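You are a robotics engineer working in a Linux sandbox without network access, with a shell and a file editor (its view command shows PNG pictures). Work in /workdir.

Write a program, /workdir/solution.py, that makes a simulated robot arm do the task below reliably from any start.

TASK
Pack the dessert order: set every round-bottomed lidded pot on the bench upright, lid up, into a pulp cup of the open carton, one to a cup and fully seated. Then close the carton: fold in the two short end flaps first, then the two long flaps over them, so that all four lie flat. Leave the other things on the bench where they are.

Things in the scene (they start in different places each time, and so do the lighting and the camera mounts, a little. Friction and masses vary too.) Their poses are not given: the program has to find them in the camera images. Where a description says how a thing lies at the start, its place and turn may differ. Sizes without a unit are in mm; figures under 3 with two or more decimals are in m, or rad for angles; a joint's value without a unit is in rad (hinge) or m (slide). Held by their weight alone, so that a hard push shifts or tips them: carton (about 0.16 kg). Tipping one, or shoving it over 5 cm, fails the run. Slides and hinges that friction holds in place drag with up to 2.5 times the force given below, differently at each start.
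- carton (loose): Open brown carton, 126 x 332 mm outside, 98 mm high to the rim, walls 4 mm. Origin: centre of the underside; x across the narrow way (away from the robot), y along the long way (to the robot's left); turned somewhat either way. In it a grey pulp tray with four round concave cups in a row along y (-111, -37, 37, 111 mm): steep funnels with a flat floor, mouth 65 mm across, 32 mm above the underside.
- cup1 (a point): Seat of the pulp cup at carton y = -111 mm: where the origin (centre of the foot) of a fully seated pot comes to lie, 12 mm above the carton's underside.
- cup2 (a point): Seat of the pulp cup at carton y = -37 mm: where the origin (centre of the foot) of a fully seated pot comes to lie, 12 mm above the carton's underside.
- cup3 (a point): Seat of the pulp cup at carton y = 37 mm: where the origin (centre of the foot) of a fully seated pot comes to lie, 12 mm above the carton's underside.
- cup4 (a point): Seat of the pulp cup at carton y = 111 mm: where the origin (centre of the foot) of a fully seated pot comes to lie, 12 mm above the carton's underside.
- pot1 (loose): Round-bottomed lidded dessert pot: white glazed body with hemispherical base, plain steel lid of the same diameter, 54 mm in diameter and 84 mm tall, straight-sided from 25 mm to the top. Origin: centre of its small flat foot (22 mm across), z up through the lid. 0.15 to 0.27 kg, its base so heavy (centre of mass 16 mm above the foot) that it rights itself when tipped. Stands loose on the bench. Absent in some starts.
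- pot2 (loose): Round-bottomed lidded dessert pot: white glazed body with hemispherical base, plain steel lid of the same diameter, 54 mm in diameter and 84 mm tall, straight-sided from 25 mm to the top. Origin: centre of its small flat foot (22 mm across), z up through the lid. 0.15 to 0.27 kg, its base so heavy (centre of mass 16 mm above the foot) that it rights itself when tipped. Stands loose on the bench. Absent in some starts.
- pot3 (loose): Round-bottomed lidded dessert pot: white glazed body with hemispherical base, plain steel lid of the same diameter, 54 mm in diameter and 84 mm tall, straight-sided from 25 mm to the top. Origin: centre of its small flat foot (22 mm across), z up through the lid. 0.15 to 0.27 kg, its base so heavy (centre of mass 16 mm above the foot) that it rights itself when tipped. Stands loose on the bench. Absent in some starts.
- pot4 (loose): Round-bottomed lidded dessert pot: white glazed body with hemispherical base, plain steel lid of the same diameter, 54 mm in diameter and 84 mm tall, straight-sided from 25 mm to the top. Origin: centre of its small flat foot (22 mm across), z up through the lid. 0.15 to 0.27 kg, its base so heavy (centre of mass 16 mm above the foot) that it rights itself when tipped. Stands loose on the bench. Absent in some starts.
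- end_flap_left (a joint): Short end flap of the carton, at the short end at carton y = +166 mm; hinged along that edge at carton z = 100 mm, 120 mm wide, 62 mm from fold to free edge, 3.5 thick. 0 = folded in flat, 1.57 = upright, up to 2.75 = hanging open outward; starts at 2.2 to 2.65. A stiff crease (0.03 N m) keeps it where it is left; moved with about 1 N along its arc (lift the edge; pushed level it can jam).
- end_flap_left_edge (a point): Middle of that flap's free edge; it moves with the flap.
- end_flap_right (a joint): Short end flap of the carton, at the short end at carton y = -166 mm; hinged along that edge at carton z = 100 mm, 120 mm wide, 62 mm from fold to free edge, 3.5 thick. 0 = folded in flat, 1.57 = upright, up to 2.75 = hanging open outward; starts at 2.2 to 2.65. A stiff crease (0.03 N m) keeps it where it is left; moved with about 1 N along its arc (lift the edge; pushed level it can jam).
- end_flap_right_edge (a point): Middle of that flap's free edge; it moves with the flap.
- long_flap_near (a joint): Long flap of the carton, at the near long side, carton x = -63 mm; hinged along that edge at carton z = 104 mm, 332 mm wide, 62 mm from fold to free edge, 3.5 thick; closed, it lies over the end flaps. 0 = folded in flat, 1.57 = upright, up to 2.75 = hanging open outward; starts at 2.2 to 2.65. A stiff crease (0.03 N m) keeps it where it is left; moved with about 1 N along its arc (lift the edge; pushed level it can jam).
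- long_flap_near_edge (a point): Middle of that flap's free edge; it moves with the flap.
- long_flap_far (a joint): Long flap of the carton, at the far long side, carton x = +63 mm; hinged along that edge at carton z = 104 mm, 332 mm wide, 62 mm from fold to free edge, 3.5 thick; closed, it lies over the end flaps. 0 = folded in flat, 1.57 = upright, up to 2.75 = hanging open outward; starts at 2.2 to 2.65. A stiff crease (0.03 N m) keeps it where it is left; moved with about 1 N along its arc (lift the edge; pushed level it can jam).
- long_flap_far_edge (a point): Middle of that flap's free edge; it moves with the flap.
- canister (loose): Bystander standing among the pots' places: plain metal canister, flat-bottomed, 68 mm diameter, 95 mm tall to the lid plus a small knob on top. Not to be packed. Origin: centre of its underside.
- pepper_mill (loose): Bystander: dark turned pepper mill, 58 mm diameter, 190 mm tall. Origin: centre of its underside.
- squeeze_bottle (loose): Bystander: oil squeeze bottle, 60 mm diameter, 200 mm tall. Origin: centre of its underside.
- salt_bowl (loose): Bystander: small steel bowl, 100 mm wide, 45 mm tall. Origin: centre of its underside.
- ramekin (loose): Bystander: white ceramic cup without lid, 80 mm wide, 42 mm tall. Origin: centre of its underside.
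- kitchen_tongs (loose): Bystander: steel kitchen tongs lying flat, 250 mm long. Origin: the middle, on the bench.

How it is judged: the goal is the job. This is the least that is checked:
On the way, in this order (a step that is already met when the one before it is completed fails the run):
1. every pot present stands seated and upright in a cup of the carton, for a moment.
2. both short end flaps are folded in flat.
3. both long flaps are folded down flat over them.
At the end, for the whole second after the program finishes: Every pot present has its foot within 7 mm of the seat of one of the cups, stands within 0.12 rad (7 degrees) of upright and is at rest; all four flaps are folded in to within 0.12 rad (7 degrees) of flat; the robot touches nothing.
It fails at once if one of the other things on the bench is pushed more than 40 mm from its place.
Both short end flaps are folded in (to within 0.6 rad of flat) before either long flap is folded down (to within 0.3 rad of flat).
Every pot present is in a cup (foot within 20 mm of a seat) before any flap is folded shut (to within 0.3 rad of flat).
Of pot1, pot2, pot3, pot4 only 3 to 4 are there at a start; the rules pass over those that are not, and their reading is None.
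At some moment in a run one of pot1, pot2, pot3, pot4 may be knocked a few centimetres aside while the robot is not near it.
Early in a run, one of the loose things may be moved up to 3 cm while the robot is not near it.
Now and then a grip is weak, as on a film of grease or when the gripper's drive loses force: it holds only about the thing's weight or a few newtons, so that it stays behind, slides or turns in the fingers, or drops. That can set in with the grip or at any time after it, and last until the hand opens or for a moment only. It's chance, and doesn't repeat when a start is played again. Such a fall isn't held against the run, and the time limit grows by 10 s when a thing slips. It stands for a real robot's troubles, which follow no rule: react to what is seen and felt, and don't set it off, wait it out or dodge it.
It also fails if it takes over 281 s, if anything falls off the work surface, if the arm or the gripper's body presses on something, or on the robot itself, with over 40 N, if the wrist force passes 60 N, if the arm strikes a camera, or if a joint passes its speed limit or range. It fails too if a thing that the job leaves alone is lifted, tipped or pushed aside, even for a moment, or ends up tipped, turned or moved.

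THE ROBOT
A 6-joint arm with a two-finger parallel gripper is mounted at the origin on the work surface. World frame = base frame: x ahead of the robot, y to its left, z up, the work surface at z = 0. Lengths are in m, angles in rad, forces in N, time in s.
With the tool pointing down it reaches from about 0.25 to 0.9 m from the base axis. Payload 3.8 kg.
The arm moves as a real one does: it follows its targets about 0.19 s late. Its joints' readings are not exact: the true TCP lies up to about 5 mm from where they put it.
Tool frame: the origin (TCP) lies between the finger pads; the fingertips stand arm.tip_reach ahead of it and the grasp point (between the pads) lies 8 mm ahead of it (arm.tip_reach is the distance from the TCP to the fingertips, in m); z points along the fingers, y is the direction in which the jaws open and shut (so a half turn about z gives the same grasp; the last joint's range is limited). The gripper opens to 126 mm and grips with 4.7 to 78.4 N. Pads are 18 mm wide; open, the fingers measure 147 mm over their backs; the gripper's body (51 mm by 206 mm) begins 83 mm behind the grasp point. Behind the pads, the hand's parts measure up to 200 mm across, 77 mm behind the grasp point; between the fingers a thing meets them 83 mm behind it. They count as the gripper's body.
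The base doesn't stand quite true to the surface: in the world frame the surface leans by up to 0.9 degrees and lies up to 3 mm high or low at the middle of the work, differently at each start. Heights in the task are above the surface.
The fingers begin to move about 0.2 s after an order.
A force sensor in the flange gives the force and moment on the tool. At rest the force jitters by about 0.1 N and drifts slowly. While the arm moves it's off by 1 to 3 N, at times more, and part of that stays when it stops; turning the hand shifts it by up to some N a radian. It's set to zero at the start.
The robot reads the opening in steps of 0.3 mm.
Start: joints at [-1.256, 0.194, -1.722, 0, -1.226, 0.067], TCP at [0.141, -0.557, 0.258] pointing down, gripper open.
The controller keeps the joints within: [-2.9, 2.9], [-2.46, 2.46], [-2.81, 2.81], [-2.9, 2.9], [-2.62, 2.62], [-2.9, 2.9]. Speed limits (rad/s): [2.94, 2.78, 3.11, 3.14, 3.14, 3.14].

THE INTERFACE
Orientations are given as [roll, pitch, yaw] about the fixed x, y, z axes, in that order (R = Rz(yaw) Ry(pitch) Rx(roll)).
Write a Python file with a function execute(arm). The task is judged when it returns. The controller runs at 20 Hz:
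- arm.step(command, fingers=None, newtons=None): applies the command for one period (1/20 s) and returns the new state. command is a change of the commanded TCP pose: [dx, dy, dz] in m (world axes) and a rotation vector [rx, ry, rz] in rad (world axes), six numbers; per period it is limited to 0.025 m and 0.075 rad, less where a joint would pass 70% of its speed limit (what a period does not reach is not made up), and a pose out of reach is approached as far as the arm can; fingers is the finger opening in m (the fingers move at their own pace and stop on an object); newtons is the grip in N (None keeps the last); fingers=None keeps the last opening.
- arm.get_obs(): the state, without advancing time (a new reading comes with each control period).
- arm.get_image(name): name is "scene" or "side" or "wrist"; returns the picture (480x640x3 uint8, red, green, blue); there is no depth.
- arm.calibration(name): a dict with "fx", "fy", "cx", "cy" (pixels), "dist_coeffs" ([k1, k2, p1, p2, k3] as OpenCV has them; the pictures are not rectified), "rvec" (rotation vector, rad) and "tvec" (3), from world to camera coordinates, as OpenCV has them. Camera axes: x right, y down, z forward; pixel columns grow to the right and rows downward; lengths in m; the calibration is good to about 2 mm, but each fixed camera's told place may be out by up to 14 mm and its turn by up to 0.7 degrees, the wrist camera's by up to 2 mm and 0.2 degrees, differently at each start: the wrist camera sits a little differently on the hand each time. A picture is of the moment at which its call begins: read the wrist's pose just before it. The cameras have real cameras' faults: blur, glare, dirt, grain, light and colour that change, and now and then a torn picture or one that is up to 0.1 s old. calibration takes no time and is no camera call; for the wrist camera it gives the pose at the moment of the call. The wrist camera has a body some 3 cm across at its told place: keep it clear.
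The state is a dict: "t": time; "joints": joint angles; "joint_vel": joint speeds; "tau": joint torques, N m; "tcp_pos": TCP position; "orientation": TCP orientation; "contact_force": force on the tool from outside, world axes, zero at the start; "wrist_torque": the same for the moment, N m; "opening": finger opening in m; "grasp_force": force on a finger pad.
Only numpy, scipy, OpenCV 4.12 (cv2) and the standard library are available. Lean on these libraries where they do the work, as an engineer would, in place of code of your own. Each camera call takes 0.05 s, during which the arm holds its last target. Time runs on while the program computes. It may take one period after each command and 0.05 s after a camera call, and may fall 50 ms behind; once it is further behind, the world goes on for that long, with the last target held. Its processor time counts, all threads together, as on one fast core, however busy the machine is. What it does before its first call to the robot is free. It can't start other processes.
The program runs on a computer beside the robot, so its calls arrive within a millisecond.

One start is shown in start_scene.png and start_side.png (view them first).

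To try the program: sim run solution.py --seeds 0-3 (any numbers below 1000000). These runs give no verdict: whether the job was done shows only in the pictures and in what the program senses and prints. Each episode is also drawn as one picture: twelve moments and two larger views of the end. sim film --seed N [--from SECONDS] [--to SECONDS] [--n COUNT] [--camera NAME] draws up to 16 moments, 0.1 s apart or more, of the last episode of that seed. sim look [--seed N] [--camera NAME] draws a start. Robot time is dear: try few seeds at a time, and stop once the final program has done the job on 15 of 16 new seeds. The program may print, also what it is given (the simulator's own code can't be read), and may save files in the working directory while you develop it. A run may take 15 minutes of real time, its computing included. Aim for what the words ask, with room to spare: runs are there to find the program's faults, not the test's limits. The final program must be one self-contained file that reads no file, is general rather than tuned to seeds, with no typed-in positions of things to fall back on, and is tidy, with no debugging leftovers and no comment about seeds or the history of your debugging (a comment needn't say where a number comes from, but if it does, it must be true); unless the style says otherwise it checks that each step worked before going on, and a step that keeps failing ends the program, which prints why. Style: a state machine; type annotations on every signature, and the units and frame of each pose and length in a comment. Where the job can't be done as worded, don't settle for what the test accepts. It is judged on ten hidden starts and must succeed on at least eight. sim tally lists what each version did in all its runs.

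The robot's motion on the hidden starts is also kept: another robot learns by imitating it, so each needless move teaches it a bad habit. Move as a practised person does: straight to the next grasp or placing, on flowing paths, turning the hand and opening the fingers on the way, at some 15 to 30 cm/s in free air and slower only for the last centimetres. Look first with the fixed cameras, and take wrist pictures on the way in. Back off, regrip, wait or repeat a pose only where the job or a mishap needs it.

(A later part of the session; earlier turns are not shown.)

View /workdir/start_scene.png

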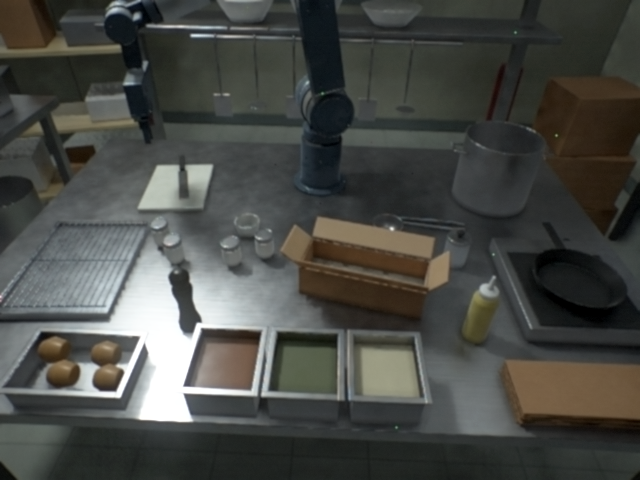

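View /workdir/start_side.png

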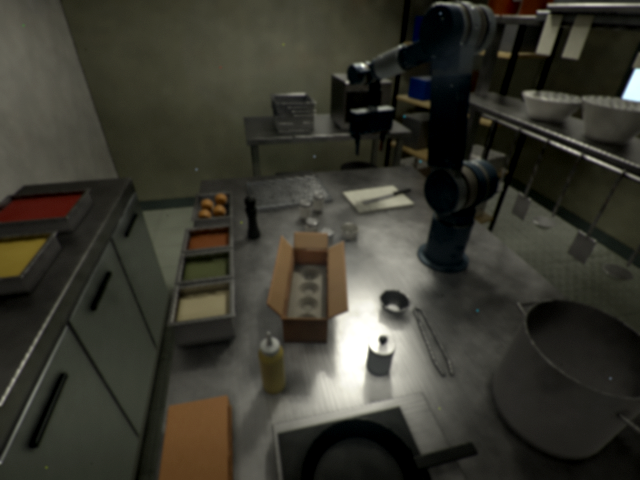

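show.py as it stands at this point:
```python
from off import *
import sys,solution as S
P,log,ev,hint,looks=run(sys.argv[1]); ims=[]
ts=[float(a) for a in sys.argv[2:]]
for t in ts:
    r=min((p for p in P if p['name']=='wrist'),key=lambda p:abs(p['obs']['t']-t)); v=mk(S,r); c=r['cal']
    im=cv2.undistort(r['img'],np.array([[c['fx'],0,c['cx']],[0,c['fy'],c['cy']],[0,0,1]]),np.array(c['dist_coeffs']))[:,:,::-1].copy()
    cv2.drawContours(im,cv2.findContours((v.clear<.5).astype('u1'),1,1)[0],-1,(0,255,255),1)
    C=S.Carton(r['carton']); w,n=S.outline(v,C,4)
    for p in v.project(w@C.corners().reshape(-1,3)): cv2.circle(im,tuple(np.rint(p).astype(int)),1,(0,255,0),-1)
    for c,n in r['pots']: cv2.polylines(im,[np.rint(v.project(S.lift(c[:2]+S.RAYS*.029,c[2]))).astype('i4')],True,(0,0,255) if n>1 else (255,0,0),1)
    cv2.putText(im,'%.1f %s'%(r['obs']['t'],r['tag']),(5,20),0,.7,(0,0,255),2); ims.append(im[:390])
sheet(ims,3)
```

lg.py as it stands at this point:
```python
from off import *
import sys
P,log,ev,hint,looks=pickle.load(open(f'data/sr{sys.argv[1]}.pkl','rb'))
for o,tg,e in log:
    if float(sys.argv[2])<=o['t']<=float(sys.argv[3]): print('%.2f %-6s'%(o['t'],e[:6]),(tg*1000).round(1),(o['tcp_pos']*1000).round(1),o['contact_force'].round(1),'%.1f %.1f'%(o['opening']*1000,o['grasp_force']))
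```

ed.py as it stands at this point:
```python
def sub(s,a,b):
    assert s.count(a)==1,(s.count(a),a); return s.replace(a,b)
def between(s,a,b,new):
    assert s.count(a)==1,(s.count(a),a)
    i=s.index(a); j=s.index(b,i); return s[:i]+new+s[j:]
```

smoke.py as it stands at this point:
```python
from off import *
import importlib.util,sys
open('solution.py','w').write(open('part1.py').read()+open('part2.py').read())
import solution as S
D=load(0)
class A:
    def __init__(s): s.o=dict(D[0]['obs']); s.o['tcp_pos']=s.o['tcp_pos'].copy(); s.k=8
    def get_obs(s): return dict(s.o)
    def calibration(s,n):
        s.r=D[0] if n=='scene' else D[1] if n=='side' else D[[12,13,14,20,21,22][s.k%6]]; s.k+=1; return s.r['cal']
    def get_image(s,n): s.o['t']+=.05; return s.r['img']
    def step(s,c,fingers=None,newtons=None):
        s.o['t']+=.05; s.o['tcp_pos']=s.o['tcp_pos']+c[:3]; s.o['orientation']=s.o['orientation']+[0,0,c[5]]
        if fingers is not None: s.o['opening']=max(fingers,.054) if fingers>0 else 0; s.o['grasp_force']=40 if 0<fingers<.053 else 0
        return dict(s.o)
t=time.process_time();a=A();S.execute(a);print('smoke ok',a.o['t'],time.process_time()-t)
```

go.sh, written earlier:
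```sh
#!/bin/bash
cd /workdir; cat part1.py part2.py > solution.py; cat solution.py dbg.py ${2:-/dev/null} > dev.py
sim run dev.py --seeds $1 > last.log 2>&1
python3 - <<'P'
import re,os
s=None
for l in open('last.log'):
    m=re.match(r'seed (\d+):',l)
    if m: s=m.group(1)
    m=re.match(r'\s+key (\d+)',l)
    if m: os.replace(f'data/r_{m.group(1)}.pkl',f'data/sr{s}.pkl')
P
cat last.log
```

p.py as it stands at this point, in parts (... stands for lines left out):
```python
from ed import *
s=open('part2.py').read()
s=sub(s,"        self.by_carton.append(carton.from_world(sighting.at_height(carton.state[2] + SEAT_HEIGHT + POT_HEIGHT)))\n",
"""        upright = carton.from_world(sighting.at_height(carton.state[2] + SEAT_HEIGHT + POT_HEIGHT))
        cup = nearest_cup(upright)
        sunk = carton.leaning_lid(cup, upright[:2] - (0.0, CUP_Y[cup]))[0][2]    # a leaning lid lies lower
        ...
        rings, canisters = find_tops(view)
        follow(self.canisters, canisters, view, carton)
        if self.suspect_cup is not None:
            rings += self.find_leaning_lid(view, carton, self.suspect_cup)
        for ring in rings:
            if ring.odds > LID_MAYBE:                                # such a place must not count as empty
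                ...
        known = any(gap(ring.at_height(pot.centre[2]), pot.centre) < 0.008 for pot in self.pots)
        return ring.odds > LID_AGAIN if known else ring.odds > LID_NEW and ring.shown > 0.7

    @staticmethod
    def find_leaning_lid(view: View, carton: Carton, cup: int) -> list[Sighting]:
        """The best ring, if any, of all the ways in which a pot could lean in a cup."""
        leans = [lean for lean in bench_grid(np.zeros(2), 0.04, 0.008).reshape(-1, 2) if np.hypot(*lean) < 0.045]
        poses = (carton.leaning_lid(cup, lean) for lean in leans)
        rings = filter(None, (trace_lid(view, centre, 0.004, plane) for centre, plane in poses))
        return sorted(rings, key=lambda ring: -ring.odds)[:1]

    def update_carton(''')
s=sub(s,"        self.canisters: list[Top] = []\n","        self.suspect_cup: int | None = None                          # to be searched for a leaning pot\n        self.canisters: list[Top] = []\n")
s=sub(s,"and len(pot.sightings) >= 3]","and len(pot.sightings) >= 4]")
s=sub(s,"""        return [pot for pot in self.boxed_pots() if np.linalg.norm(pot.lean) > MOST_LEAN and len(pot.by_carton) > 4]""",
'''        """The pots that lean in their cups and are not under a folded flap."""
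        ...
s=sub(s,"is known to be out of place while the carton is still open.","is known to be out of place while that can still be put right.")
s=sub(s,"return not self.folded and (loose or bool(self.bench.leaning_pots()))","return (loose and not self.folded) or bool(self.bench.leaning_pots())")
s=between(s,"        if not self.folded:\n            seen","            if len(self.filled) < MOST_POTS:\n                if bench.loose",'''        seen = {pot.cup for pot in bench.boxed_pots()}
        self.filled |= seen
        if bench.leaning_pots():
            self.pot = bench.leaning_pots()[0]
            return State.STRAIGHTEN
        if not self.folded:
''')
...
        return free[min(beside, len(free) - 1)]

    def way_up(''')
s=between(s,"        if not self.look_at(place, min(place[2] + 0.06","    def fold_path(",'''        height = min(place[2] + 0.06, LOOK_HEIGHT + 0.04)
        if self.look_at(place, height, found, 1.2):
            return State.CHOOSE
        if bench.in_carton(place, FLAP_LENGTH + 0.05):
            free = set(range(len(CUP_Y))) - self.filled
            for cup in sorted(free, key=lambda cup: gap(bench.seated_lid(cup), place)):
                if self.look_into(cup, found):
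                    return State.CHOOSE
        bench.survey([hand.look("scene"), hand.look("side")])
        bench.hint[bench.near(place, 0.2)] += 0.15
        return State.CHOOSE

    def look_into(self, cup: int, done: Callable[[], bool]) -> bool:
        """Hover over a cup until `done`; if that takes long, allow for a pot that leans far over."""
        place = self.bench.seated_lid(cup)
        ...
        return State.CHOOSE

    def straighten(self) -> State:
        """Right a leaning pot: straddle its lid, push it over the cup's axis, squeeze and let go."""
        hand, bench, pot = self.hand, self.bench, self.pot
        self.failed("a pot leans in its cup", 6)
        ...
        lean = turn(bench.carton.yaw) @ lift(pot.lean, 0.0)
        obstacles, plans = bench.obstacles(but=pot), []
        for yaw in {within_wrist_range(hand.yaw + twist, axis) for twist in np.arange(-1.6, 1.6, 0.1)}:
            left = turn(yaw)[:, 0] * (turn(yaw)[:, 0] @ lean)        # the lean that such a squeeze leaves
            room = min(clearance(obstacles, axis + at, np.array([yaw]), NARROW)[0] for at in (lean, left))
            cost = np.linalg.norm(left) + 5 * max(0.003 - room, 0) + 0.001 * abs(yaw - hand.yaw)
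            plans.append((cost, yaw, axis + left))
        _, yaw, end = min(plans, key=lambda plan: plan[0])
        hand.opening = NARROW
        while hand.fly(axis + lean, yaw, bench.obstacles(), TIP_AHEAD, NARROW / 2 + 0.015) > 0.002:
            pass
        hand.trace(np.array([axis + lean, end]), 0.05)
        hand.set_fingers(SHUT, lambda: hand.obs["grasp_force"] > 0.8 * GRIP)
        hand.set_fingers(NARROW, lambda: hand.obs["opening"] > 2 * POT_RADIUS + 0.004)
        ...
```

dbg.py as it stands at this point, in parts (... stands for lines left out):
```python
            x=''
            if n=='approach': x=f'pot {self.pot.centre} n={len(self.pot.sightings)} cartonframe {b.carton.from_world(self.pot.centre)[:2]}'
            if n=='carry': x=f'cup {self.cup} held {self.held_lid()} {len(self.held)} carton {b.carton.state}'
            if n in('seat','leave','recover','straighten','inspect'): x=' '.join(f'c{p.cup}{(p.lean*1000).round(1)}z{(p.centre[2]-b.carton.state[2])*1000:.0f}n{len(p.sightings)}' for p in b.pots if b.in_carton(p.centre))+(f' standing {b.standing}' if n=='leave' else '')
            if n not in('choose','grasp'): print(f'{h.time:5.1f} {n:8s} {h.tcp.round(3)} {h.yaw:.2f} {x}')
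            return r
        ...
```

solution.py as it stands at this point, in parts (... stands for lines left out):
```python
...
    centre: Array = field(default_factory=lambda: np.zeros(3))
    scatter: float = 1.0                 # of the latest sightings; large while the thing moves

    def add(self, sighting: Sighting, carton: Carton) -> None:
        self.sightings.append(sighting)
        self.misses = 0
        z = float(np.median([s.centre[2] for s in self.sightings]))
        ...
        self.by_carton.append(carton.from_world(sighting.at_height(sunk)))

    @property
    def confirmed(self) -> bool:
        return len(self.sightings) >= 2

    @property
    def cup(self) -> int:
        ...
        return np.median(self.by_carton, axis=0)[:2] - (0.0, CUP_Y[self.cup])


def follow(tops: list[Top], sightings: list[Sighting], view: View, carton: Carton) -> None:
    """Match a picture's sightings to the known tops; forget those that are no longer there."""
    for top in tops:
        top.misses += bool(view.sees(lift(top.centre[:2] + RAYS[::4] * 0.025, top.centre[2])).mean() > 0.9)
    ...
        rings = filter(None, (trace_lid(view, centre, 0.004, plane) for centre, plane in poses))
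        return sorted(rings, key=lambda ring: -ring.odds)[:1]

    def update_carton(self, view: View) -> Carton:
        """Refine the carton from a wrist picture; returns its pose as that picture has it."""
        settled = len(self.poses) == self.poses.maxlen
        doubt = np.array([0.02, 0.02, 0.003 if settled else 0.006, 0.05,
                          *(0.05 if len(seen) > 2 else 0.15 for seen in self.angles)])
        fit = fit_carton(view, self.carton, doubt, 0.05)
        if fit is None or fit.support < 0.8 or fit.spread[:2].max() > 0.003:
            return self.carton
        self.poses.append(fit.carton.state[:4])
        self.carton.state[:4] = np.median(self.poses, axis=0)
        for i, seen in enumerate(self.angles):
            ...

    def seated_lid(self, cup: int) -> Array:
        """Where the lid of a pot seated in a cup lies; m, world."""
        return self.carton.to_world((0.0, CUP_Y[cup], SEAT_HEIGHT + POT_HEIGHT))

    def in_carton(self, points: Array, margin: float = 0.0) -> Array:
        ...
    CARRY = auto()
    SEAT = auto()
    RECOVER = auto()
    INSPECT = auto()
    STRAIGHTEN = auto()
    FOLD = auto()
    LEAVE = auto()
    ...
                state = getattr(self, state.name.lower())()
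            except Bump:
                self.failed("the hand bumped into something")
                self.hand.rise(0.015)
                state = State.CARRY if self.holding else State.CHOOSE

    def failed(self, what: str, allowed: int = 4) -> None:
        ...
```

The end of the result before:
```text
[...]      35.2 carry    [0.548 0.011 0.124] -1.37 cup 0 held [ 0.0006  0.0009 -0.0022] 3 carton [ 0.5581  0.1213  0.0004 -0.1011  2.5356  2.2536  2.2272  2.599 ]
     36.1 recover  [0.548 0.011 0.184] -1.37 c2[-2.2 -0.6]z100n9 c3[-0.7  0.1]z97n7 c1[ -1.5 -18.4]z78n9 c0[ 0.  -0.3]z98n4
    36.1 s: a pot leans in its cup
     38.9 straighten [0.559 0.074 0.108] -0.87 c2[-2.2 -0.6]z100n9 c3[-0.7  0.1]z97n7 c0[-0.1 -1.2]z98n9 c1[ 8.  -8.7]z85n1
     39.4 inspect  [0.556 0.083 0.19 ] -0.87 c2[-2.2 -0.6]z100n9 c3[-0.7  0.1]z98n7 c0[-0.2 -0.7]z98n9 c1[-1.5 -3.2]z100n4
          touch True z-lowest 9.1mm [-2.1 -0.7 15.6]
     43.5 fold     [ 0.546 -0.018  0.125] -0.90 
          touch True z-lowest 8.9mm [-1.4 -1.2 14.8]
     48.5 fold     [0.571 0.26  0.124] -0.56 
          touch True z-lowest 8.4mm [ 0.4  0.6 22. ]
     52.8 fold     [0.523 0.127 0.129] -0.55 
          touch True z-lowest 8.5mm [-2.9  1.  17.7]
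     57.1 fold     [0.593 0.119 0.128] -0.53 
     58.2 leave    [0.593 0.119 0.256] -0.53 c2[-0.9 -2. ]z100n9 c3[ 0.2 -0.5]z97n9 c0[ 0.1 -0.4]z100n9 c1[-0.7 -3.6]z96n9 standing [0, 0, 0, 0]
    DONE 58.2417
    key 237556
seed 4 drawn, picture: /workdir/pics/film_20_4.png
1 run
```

```bash
cd /workdir; python3 show.py 4 24.9 26.4 27.0 27.7 28.1 28.5 28.9 34.3 36.1 38.2 39.2 40.0; python3 lg.py 4 26.6 28.0 | awk 'NR%2'
```

View /workdir/ma.png

```text
26.64 straig [536.7  57.1  99.9] [539.6  56.9 121.2] [ 3.2 -2.1  0.2] 68.0 0.0
26.79 straig [536.7  57.1  93. ] [537.4  56.5 105.2] [ 3.4 -1.7 -0.1] 68.0 0.0
26.89 straig [537.4  58.4  92. ] [536.8  56.4  98.5] [ 2.5 -0.7  1.1] 68.0 0.2
26.99 straig [539.3  61.6  91.7] [537.2  56.4  95.1] [ 3.1 -1.3  1.5] 68.0 0.3
27.09 straig [541.7  65.7  91.4] [537.1  56.4  93. ] [ 3.4 -1.5  2.1] 68.0 0.4
27.19 straig [544.2  70.   91.1] [536.8  58.   90.9] [ 2.9 -0.9  1.3] 68.0 0.4
27.29 straig [546.   73.   90.9] [540.   62.8  90.8] [ 2.8 -1.4  0. ] 68.0 0.0
27.39 straig [546.6  74.   90.8] [544.1  67.9  91.4] [ 2.  -3.8  1.9] 68.0 1.3
27.49 straig [546.6  74.   90.8] [546.4  71.4  91.7] [ 1.9 -4.7  2.2] 68.0 1.5
27.64 straig [546.6  74.   90.8] [547.1  73.1  91.6] [ 2.4 -2.3 -1.5] 61.9 16.4
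27.79 straig [546.6  74.  105. ] [547.   73.3  91.9] [ 3.6 -2.1 -2.5] 61.9 16.3
27.89 straig [546.6  74.  129.9] [544.9  72.9  94.3] [ 3.1 -1.5 -0.5] 65.4 0.0
```

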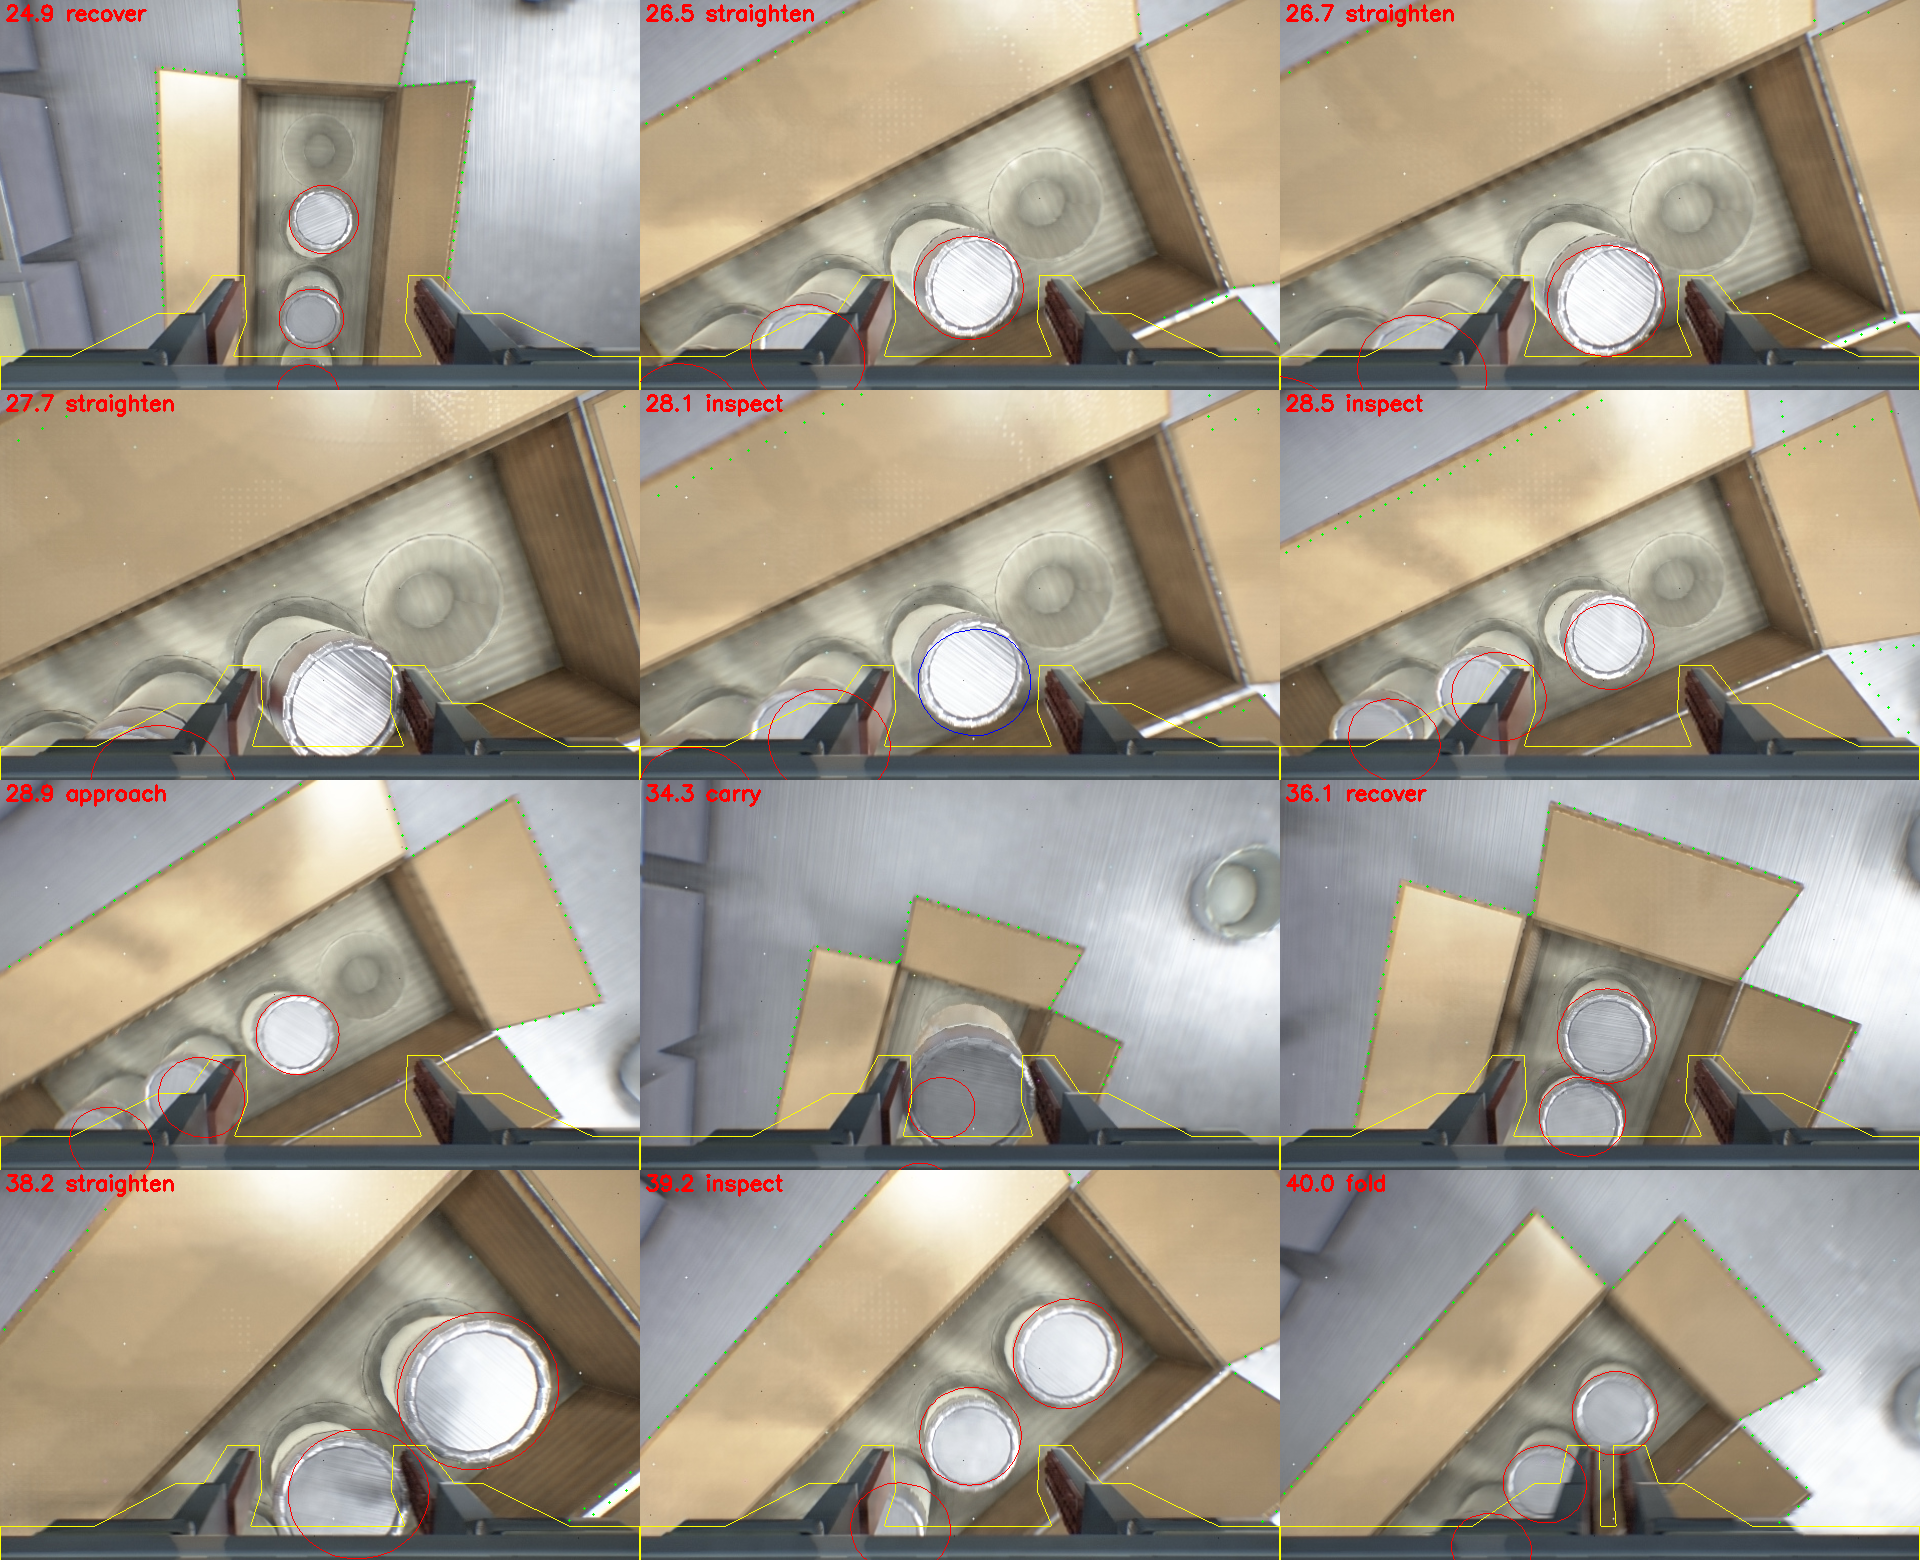

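```bash
cd /workdir; cat > p.py <<'E'
from ed import *
s=open('part2.py').read()
s=sub(s,"def add(self, sighting: Sighting, carton: Carton) -> None:\n",'def add(self, sighting: Sighting, carton: Carton | None) -> None:\n        """Take in a sighting, with the carton\'s pose at that moment if it is known."""\n')
s=between(s,"        upright = carton.from_world(","\n    @property\n    def confirmed",'''        if carton:
            upright = carton.from_world(sighting.at_height(carton.state[2] + SEAT_HEIGHT + POT_HEIGHT))
            cup = nearest_cup(upright)
            sunk = carton.leaning_lid(cup, upright[:2] - (0.0, CUP_Y[cup]))[0][2]    # a leaning lid lies lower
            self.by_carton.append(carton.from_world(sighting.at_height(sunk)))
''')
s=sub(s,"view: View, carton: Carton) -> None:\n    \"\"\"Match","view: View, carton: Carton | None) -> None:\n    \"\"\"Match")
s=sub(s,'''    def update_carton(self, view: View) -> Carton:
        """Refine the carton from a wrist picture; returns its pose as that picture has it."""
        settled = len(self.poses) == self.poses.maxlen
        doubt = np.array([0.02, 0.02, 0.003 if settled else 0.006, 0.05,''','''    @property
    def carton_known(self) -> bool:
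        """Whether the wrist camera has fixed the carton since it was last shaken."""
        return len(self.poses) == self.poses.maxlen

    def shake(self) -> None:
        """Distrust the carton's pose and how its pots stand, after something may have shifted them."""
        for record in (self.poses, *self.angles, *(pot.by_carton for pot in self.pots)):
            record.clear()

    def update_carton(self, view: View) -> Carton | None:
        """Refine the carton from a wrist picture; returns its pose as that picture has it, if known."""
        doubt = np.array([0.02, 0.02, 0.003 if self.carton_known else 0.006, 0.05,''')
s=sub(s,"            return self.carton\n","            return self.carton if self.carton_known else None\n")
s=sub(s,"self.find_leaning_lid(view, carton, self.suspect_cup)","self.find_leaning_lid(view, self.suspect_cup)")
s=sub(s,"    @staticmethod\n    def find_leaning_lid(view: View, carton: Carton, cup: int)","    def find_leaning_lid(self, view: View, cup: int)")
s=sub(s,"poses = (carton.leaning_lid","poses = (self.carton.leaning_lid")
s=sub(s,"and len(pot.sightings) >= 4]","and len(pot.by_carton) >= 4]")
s=sub(s,"        self.filled |= seen\n","        self.filled |= seen\n        if self.filled and not bench.carton_known:\n            return State.RESIGHT\n")
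s=sub(s,"    INSPECT = auto()\n","    RESIGHT = auto()\n    INSPECT = auto()\n")
s=between(s,"        height = min(place[2] + 0.06","            free = set(range",'''        by_carton = bench.in_carton(place, FLAP_LENGTH + 0.05) and place[2] > POT_HEIGHT + 0.02
        if by_carton:
            bench.shake()
            self.resight()
        if self.look_at(place, min(place[2] + 0.06, LOOK_HEIGHT + 0.04), found, 1.2):
            boxed = [pot for pot in bench.pots if pot not in others and bench.in_carton(pot.centre)]
            self.filled |= {nearest_cup(bench.carton.from_world(pot.centre)) for pot in boxed}
            return State.CHOOSE
        if by_carton:
''')
s=sub(s,"""                if self.look_into(cup, found):
                    return State.CHOOSE
""","""                if self.look_into(cup, lambda: any(pot.cup == cup for pot in bench.boxed_pots())) or found():
                    return State.CHOOSE
""")
s=sub(s,"    def look_into(",'''    def resight(self) -> State:
        """Look at the carton's nearer end from above until its pose is known again."""
        bench = self.bench
        side = np.sign(bench.carton.from_world(self.hand.target)[1])
        for y in (0.12 * side, -0.12 * side):
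            if self.look_at(bench.carton.to_world((0.0, y, 0.0)), LOOK_HEIGHT, lambda: bench.carton_known, 0.8):
                return State.CHOOSE
        self.failed("the carton cannot be made out", 1)
        return State.CHOOSE

    def look_into(''')
s=sub(s,"straddle its lid, push it over the cup's axis, squeeze and let go.\"\"\"","straddle its lid and lift its low side over with one finger.\"\"\"")
s=sub(s,"# the lean that such a squeeze leaves","# the lean that such a push leaves")
s=sub(s,"plans.append((cost, yaw, axis + left))\n        _, yaw, end = min","plans.append((cost, yaw, left - lean))\n        _, yaw, push = min")
s=between(s,"        hand.trace(np.array([axis + lean, end])","    def fold_path",'''        length = np.linalg.norm(push)
        play = push / length * (NARROW / 2 - POT_RADIUS)
        upright = axis + lean + play + push + (0, 0, min(0.9 * length, 0.018))   # pushed level, it would jam
        hand.trace(np.array([axis + lean, axis + lean + 0.7 * play, upright]), 0.04)
        hand.trace(np.array([upright, upright - 0.6 * play]), 0.04)
        bench.pots = [other for other in bench.pots if gap(other.centre, axis + lean) > 0.035]
        bench.shake()
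        hand.rise(0.03)
        return State.CHOOSE

''')
s=sub(s,"                self.hand.rise(0.015)\n","                self.hand.rise(0.015)\n")
open('part2.py','w').write(s)
s=open('dbg.py').read().replace("for p in b.pots if b.in_carton(p.centre))","for p in b.pots if b.in_carton(p.centre) and p.by_carton)+f' C{b.carton.state[:4].round(3)}'")
open('dbg.py','w').write(s)
E
sed -i 's/_when=.*/_when=[0.065,0.055,0.08,0.07]/' inj1.py
python3 p.py && python3 smoke.py > sm.log && tail -1 sm.log && ./go.sh 5-6 inj1.py
```

```text
smoke ok 43.54999999999966 8.562491444
seed 5: ran (84.58 s, 2.53 s of it while the program computed)
  peaks (forces smoothed over 0.04 s; joint_speed as a share of its limit): {'wrist_N': 22.92, 'joint_speed': 0.33}
  printed:
      1.8 search   [ 0.325 -0.414  0.303] -1.32 
      3.4 approach [ 0.418 -0.34   0.088] -1.31 pot [ 0.4173 -0.3404  0.0789] n=8 cartonframe [-0.2872 -0.3707]
       inject drop 6.5917 [-0.0189 -0.0541  0.1764]
    6.9 s: the pot slipped out of the fingers
      6.9 carry    [0.594 0.13  0.232] -1.31 cup 2 held [ 0.001   0.0008 -0.0013] 3 carton [0.5995 0.1004 0.0058 0.2193 2.2338 2.5533 2.5314 2.2783]
      9.1 resight  [0.58  0.17  0.278] -1.31 
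      9.1 recover  [0.58  0.17  0.278] -1.31 c2[1.5 0.4]z95n9 C[0.587 0.102 0.001 0.239]
     11.5 approach [ 0.608 -0.223  0.082] -1.30 pot [ 0.6071 -0.2239  0.0786] n=9 cartonframe [-0.0616 -0.3183]
       inject drop 14.0417 [ 0.0019 -0.0476  0.173 ]
    14.4 s: the pot slipped out of the fingers
     14.4 carry    [0.602 0.058 0.218] -1.30 cup 1 held [ 0.0003  0.001  -0.003 ] 3 carton [0.5906 0.102  0.0018 0.2372 2.2428 2.5533 2.533  2.3474]
     14.9 resight  [0.611 0.025 0.271] -1.30 
     15.1 recover  [ 0.616 -0.001  0.279] -1.30 c1[ -4.1 -22. ]z93n4 C[0.591 0.104 0.002 0.236]
    15.1 s: a pot leans in its cup
     18.6 straighten [0.602 0.072 0.117] -0.10  C[ 0.592  0.104 -0.002  0.236]
     19.4 resight  [0.609 0.047 0.276] -0.10 
     21.9 approach [ 0.513 -0.393  0.085] -0.70 pot [ 0.5128 -0.3928  0.0777] n=9 cartonframe [-0.1973 -0.4638]
       inject drop 24.6917 [-0.0174 -0.0618  0.1967]
    25.0 s: the pot slipped out of the fingers
     25.0 carry    [ 0.62  -0.018  0.268] -1.03 cup 0 held [-0.0009  0.0005 -0.0005] 3 carton [0.5916 0.1049 0.0024 0.2415 2.2491 2.5533 2.5231 2.33  ]
     25.4 resight  [ 0.62  -0.014  0.261] -1.03 
     33.9 recover  [0.566 0.213 0.201] -1.03 c2[-2.6  0.4]z97n9 c1[-2.4  7.9]z99n9 c0[18.1  6.8]z86n3 C[0.59  0.105 0.    0.225]
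    33.9 s: a pot leans in its cup
     37.0 straighten [0.603 0.068 0.101] -2.13  C[0.59  0.106 0.001 0.225]
     37.8 resight  [0.603 0.059 0.263] -2.13 
     38.4 search   [ 0.554 -0.018  0.304] -2.13 
    38.4 s: a pot leans in its cup
     41.9 straighten [ 0.613 -0.012  0.108] -0.63 c0[10.3 -0.9]z96n1 C[ 0.587  0.102 -0.002  0.182]
     42.3 resight  [ 0.618 -0.011  0.196] -0.63 
     43.3 search   [0.463 0.078 0.305] -0.63 
    43.3 s: a pot leans in its cup
     46.5 straighten [ 0.606 -0.014  0.102] -0.63 c0[ 4.9 -2.3]z99n1 C[ 0.587  0.103 -0.002  0.179]
     46.7 resight  [ 0.609 -0.013  0.147] -0.63 
     48.1 search   [0.409 0.096 0.305] -0.63 
     49.1 search   [0.276 0.298 0.305] -0.63 
     50.9 approach [0.376 0.357 0.092] -0.99 pot [0.377  0.3568 0.0867] n=9 cartonframe [-0.1514  0.289 ]
       inject drop 53.2333 [-0.0513  0.0454  0.1811]
    53.5 s: the pot slipped out of the fingers
     53.5 carry    [0.546 0.225 0.251] -1.07 cup 3 held [ 0.0008  0.0007 -0.003 ] 3 carton [0.5825 0.1027 0.0029 0.1995 2.2382 2.5943 2.5859 2.3543]
     55.6 resight  [0.596 0.033 0.3  ] -1.07 
     58.2 recover  [0.546 0.224 0.301] -1.07 c2[-1.1  0.9]z94n9 c1[-0.6  2.7]z89n9 c0[-2.   0.5]z90n9 c3[1.8 8.5]z93n4 C[0.583 0.103 0.002 0.198]
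     58.6 inspect  [0.552 0.222 0.28 ] -1.07 c2[-1.1  0.8]z94n9 c1[-0.6  2.5]z89n9 c0[-2.   0.5]z90n9 c3[1.6 8.4]z94n6 C[0.583 0.103 0.002 0.198]
    58.6 s: a pot leans in its cup
     62.0 straighten [0.564 0.207 0.107] 0.43  C[0.583 0.104 0.002 0.192]
     62.7 resight  [0.562 0.22  0.239] 0.43 
     63.3 inspect  [0.573 0.157 0.249] 0.43 c2[ 0.4 -0.1]z97n9 c1[1.5 1.9]z95n9 c0[-0.1  2. ]z93n9 c3[0.5 1.1]z98n8 C[ 0.583  0.105 -0.     0.193]
     63.5 inspect  [0.584 0.104 0.245] 0.43 c2[0.4 0.1]z97n9 c1[1.5 1.8]z95n9 c0[-0.1  1.8]z93n9 c3[0.5 1.1]z99n9 C[ 0.583  0.105 -0.     0.193]
          touch True z-lowest 4.3mm [-2.9  1.  14.5]
     67.8 fold     [ 0.615 -0.032  0.121] 0.43 
          touch True z-lowest 7.2mm [-4.1 -1.6 15.9]
     73.0 fold     [0.559 0.238 0.124] 0.42 
          touch True z-lowest 9.1mm [-3.5  0.5 16.9]
     77.2 fold     [0.617 0.112 0.127] 0.43 
          touch True z-lowest 8.2mm [ 1.1  1.4 20. ]
     81.6 fold     [0.554 0.099 0.127] 0.43 
     82.8 leave    [0.554 0.097 0.255] 0.43 c2[-1.   0.2]z90n9 c1[ 0.5 -0.1]z90n9 c0[-1.3  0.6]z92n9 c3[-1.1  3.3]z98n9 C[0.586 0.106 0.002 0.194] standing [0, 0, 0, 0]
    DONE 82.7833
    key 112749
seed 6: ran (67.9 s, 1.25 s of it while the program computed)
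  peaks (forces smoothed over 0.04 s; joint_speed as a share of its limit): {'wrist_N': 21.93, 'joint_speed': 0.43}
  printed:
      2.1 search   [ 0.403 -0.433  0.307] -1.32 
      3.7 approach [ 0.48  -0.321  0.098] -1.38 pot [ 0.4776 -0.3233  0.0875] n=8 cartonframe [-0.18   -0.4546]
       inject drop 6.825 [-0.0139 -0.0447  0.1541]
    7.1 s: the pot slipped out of the fingers
      7.1 carry    [0.592 0.113 0.211] -1.38 cup 1 held [ 0.001   0.0019 -0.0015] 3 carton [0.5814 0.1559 0.0018 0.176  2.5697 2.5447 2.6774 2.2835]
      7.8 resight  [0.596 0.088 0.274] -1.38 
      7.8 recover  [0.596 0.088 0.274] -1.38 c1[-0.   1.7]z95n4 C[0.567 0.153 0.003 0.15 ]
     10.0 approach [ 0.56  -0.279  0.09 ] -1.36 pot [ 0.5594 -0.2797  0.0848] n=9 cartonframe [-0.0723 -0.4272]
       inject drop 13.075 [-0.0019 -0.0486  0.1455]
    13.4 s: the pot slipped out of the fingers
     13.4 carry    [0.566 0.182 0.217] -1.36 cup 2 held [ 0.0007  0.0019 -0.003 ] 3 carton [0.5674 0.1536 0.0028 0.1475 2.5738 2.5447 2.6397 2.2691]
     14.6 resight  [0.551 0.272 0.265] -1.36 
     14.6 recover  [0.551 0.272 0.265] -1.36 c1[-0.2 -1. ]z91n9 c2[11.4 -0.2]z92n6 C[0.562 0.153 0.003 0.162]
     16.6 approach [0.353 0.279 0.098] -0.78 pot [0.3531 0.278  0.0919] n=9 cartonframe [-0.1865  0.1584]
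       inject drop 18.575 [-0.0734  0.009   0.1767]
    18.9 s: the pot slipped out of the fingers
     18.9 carry    [0.526 0.267 0.25 ] -1.11 cup 3 held [0.0006 0.0017 0.0011] 3 carton [0.5617 0.1533 0.0029 0.1585 2.5738 2.5125 2.6501 2.27  ]
     19.5 resight  [0.541 0.274 0.265] -1.11 
     19.9 recover  [0.538 0.269 0.275] -1.11 c1[0.7 9.4]z65n9 c2[-1.3 -0.6]z95n9 c3[10.   4.2]z96n4 C[0.565 0.152 0.003 0.119]
    19.9 s: a pot leans in its cup
     22.5 straighten [0.56  0.113 0.107] -0.51  C[0.567 0.153 0.003 0.117]
     23.4 resight  [0.573 0.077 0.279] -0.51 
     25.6 approach [ 0.653 -0.293  0.092] -0.52 pot [ 0.6518 -0.2932  0.0848] n=9 cartonframe [ 0.0317 -0.4519]
       inject drop 28.175 [ 0.0133 -0.0652  0.1798]
    28.5 s: the pot slipped out of the fingers
     28.5 carry    [0.587 0.03  0.246] -1.16 cup 0 held [ 0.0005  0.0016 -0.0021] 3 carton [0.5678 0.1531 0.0021 0.1166 2.5739 2.5209 2.5898 2.2744]
     29.1 resight  [0.582 0.033 0.259] -1.16 
     29.5 recover  [0.585 0.033 0.279] -1.16 c1[-2.   0.8]z98n9 c0[  0.6 -22.3]z85n4 C[0.567 0.152 0.002 0.115]
    29.5 s: a pot leans in its cup
     31.9 straighten [0.591 0.025 0.106] -1.06 c0[  5.7 -19.2]z93n1 C[0.567 0.15  0.003 0.113]
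     32.2 resight  [0.584 0.027 0.162] -1.06 
     32.4 inspect  [0.58  0.03  0.205] -1.06 c0[  1.1 -18.8]z95n4 C[0.567 0.151 0.002 0.114]
    32.4 s: a pot leans in its cup
     35.3 straighten [0.568 0.028 0.108] -1.96 c0[ -7.4 -12.2]z91n1 C[0.567 0.151 0.004 0.115]
     35.6 resight  [0.577 0.029 0.166] -1.96 
     35.8 inspect  [0.58  0.031 0.207] -1.96 c0[-1.1 -9.8]z94n4 C[0.567 0.152 0.003 0.117]
    35.8 s: a pot leans in its cup
     38.0 straighten [0.569 0.04  0.106] -2.36  C[0.567 0.152 0.004 0.117]
     38.5 resight  [0.58  0.036 0.207] -2.36 
     38.7 inspect  [0.581 0.035 0.237] -2.36 c0[-0.   0.1]z98n5 C[0.567 0.152 0.003 0.119]
     39.7 inspect  [0.571 0.115 0.203] -2.36 c1[-1.3  0.3]z98n9 c0[-0.2 -0. ]z97n9 C[0.566 0.152 0.003 0.117]
     40.9 inspect  [0.563 0.189 0.202] -2.36 c2[-1.6 -2. ]z97n9 c1[-1.5 -2.2]z97n9 c0[-0.4 -2. ]z94n9 C[0.565 0.155 0.003 0.118]
     42.0 inspect  [0.553 0.264 0.204] -2.25 c2[-1.6 -1.5]z98n9 c3[6.8 4.5]z75n9 c1[-1.7 -2.1]z96n9 c0[-0.5 -2.2]z94n9 C[0.565 0.154 0.003 0.118]
    42.0 s: a pot leans in its cup
     45.3 straighten [0.547 0.262 0.107] -0.85  C[0.565 0.153 0.003 0.12 ]
     46.2 resight  [0.551 0.272 0.254] -0.85 
     47.4 inspect  [0.575 0.068 0.23 ] -0.85 c2[-1.6 -0.6]z99n9 c1[-2.  -0.5]z97n9 c0[-0.4 -0.3]z94n9 c3[1.2 0.8]z100n8 C[0.567 0.152 0.002 0.113]
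          touch True z-lowest 7.3mm [-2.5 -0.8 15.4]
     51.3 fold     [0.584 0.014 0.124] -0.84 
          touch True z-lowest 6.6mm [-2.7 -1.3 12.7]
     56.4 fold     [0.513 0.285 0.125] -0.85 
          touch True z-lowest 6.9mm [-1.2  4.6 19.4]
     60.8 fold     [0.53  0.149 0.129] -0.84 
          touch True z-lowest 8.0mm [-1.7  0.4 14.2]
     65.0 fold     [0.6   0.157 0.128] -0.85 
     66.1 leave    [0.6   0.157 0.256] -0.85 c2[ 0.1 -1.5]z105n9 c1[-0.3 -2. ]z102n9 c0[-0.6 -0.1]z100n9 c3[1.1 2. ]z99n9 C[ 0.563  0.15  -0.003  0.117] standing [0, 0, 0, 0]
    DONE 66.125
    key 195290
seed 5 drawn, picture: /workdir/pics/film_22_5.png
seed 6 drawn, picture: /workdir/pics/film_22_6.png
2 run
```

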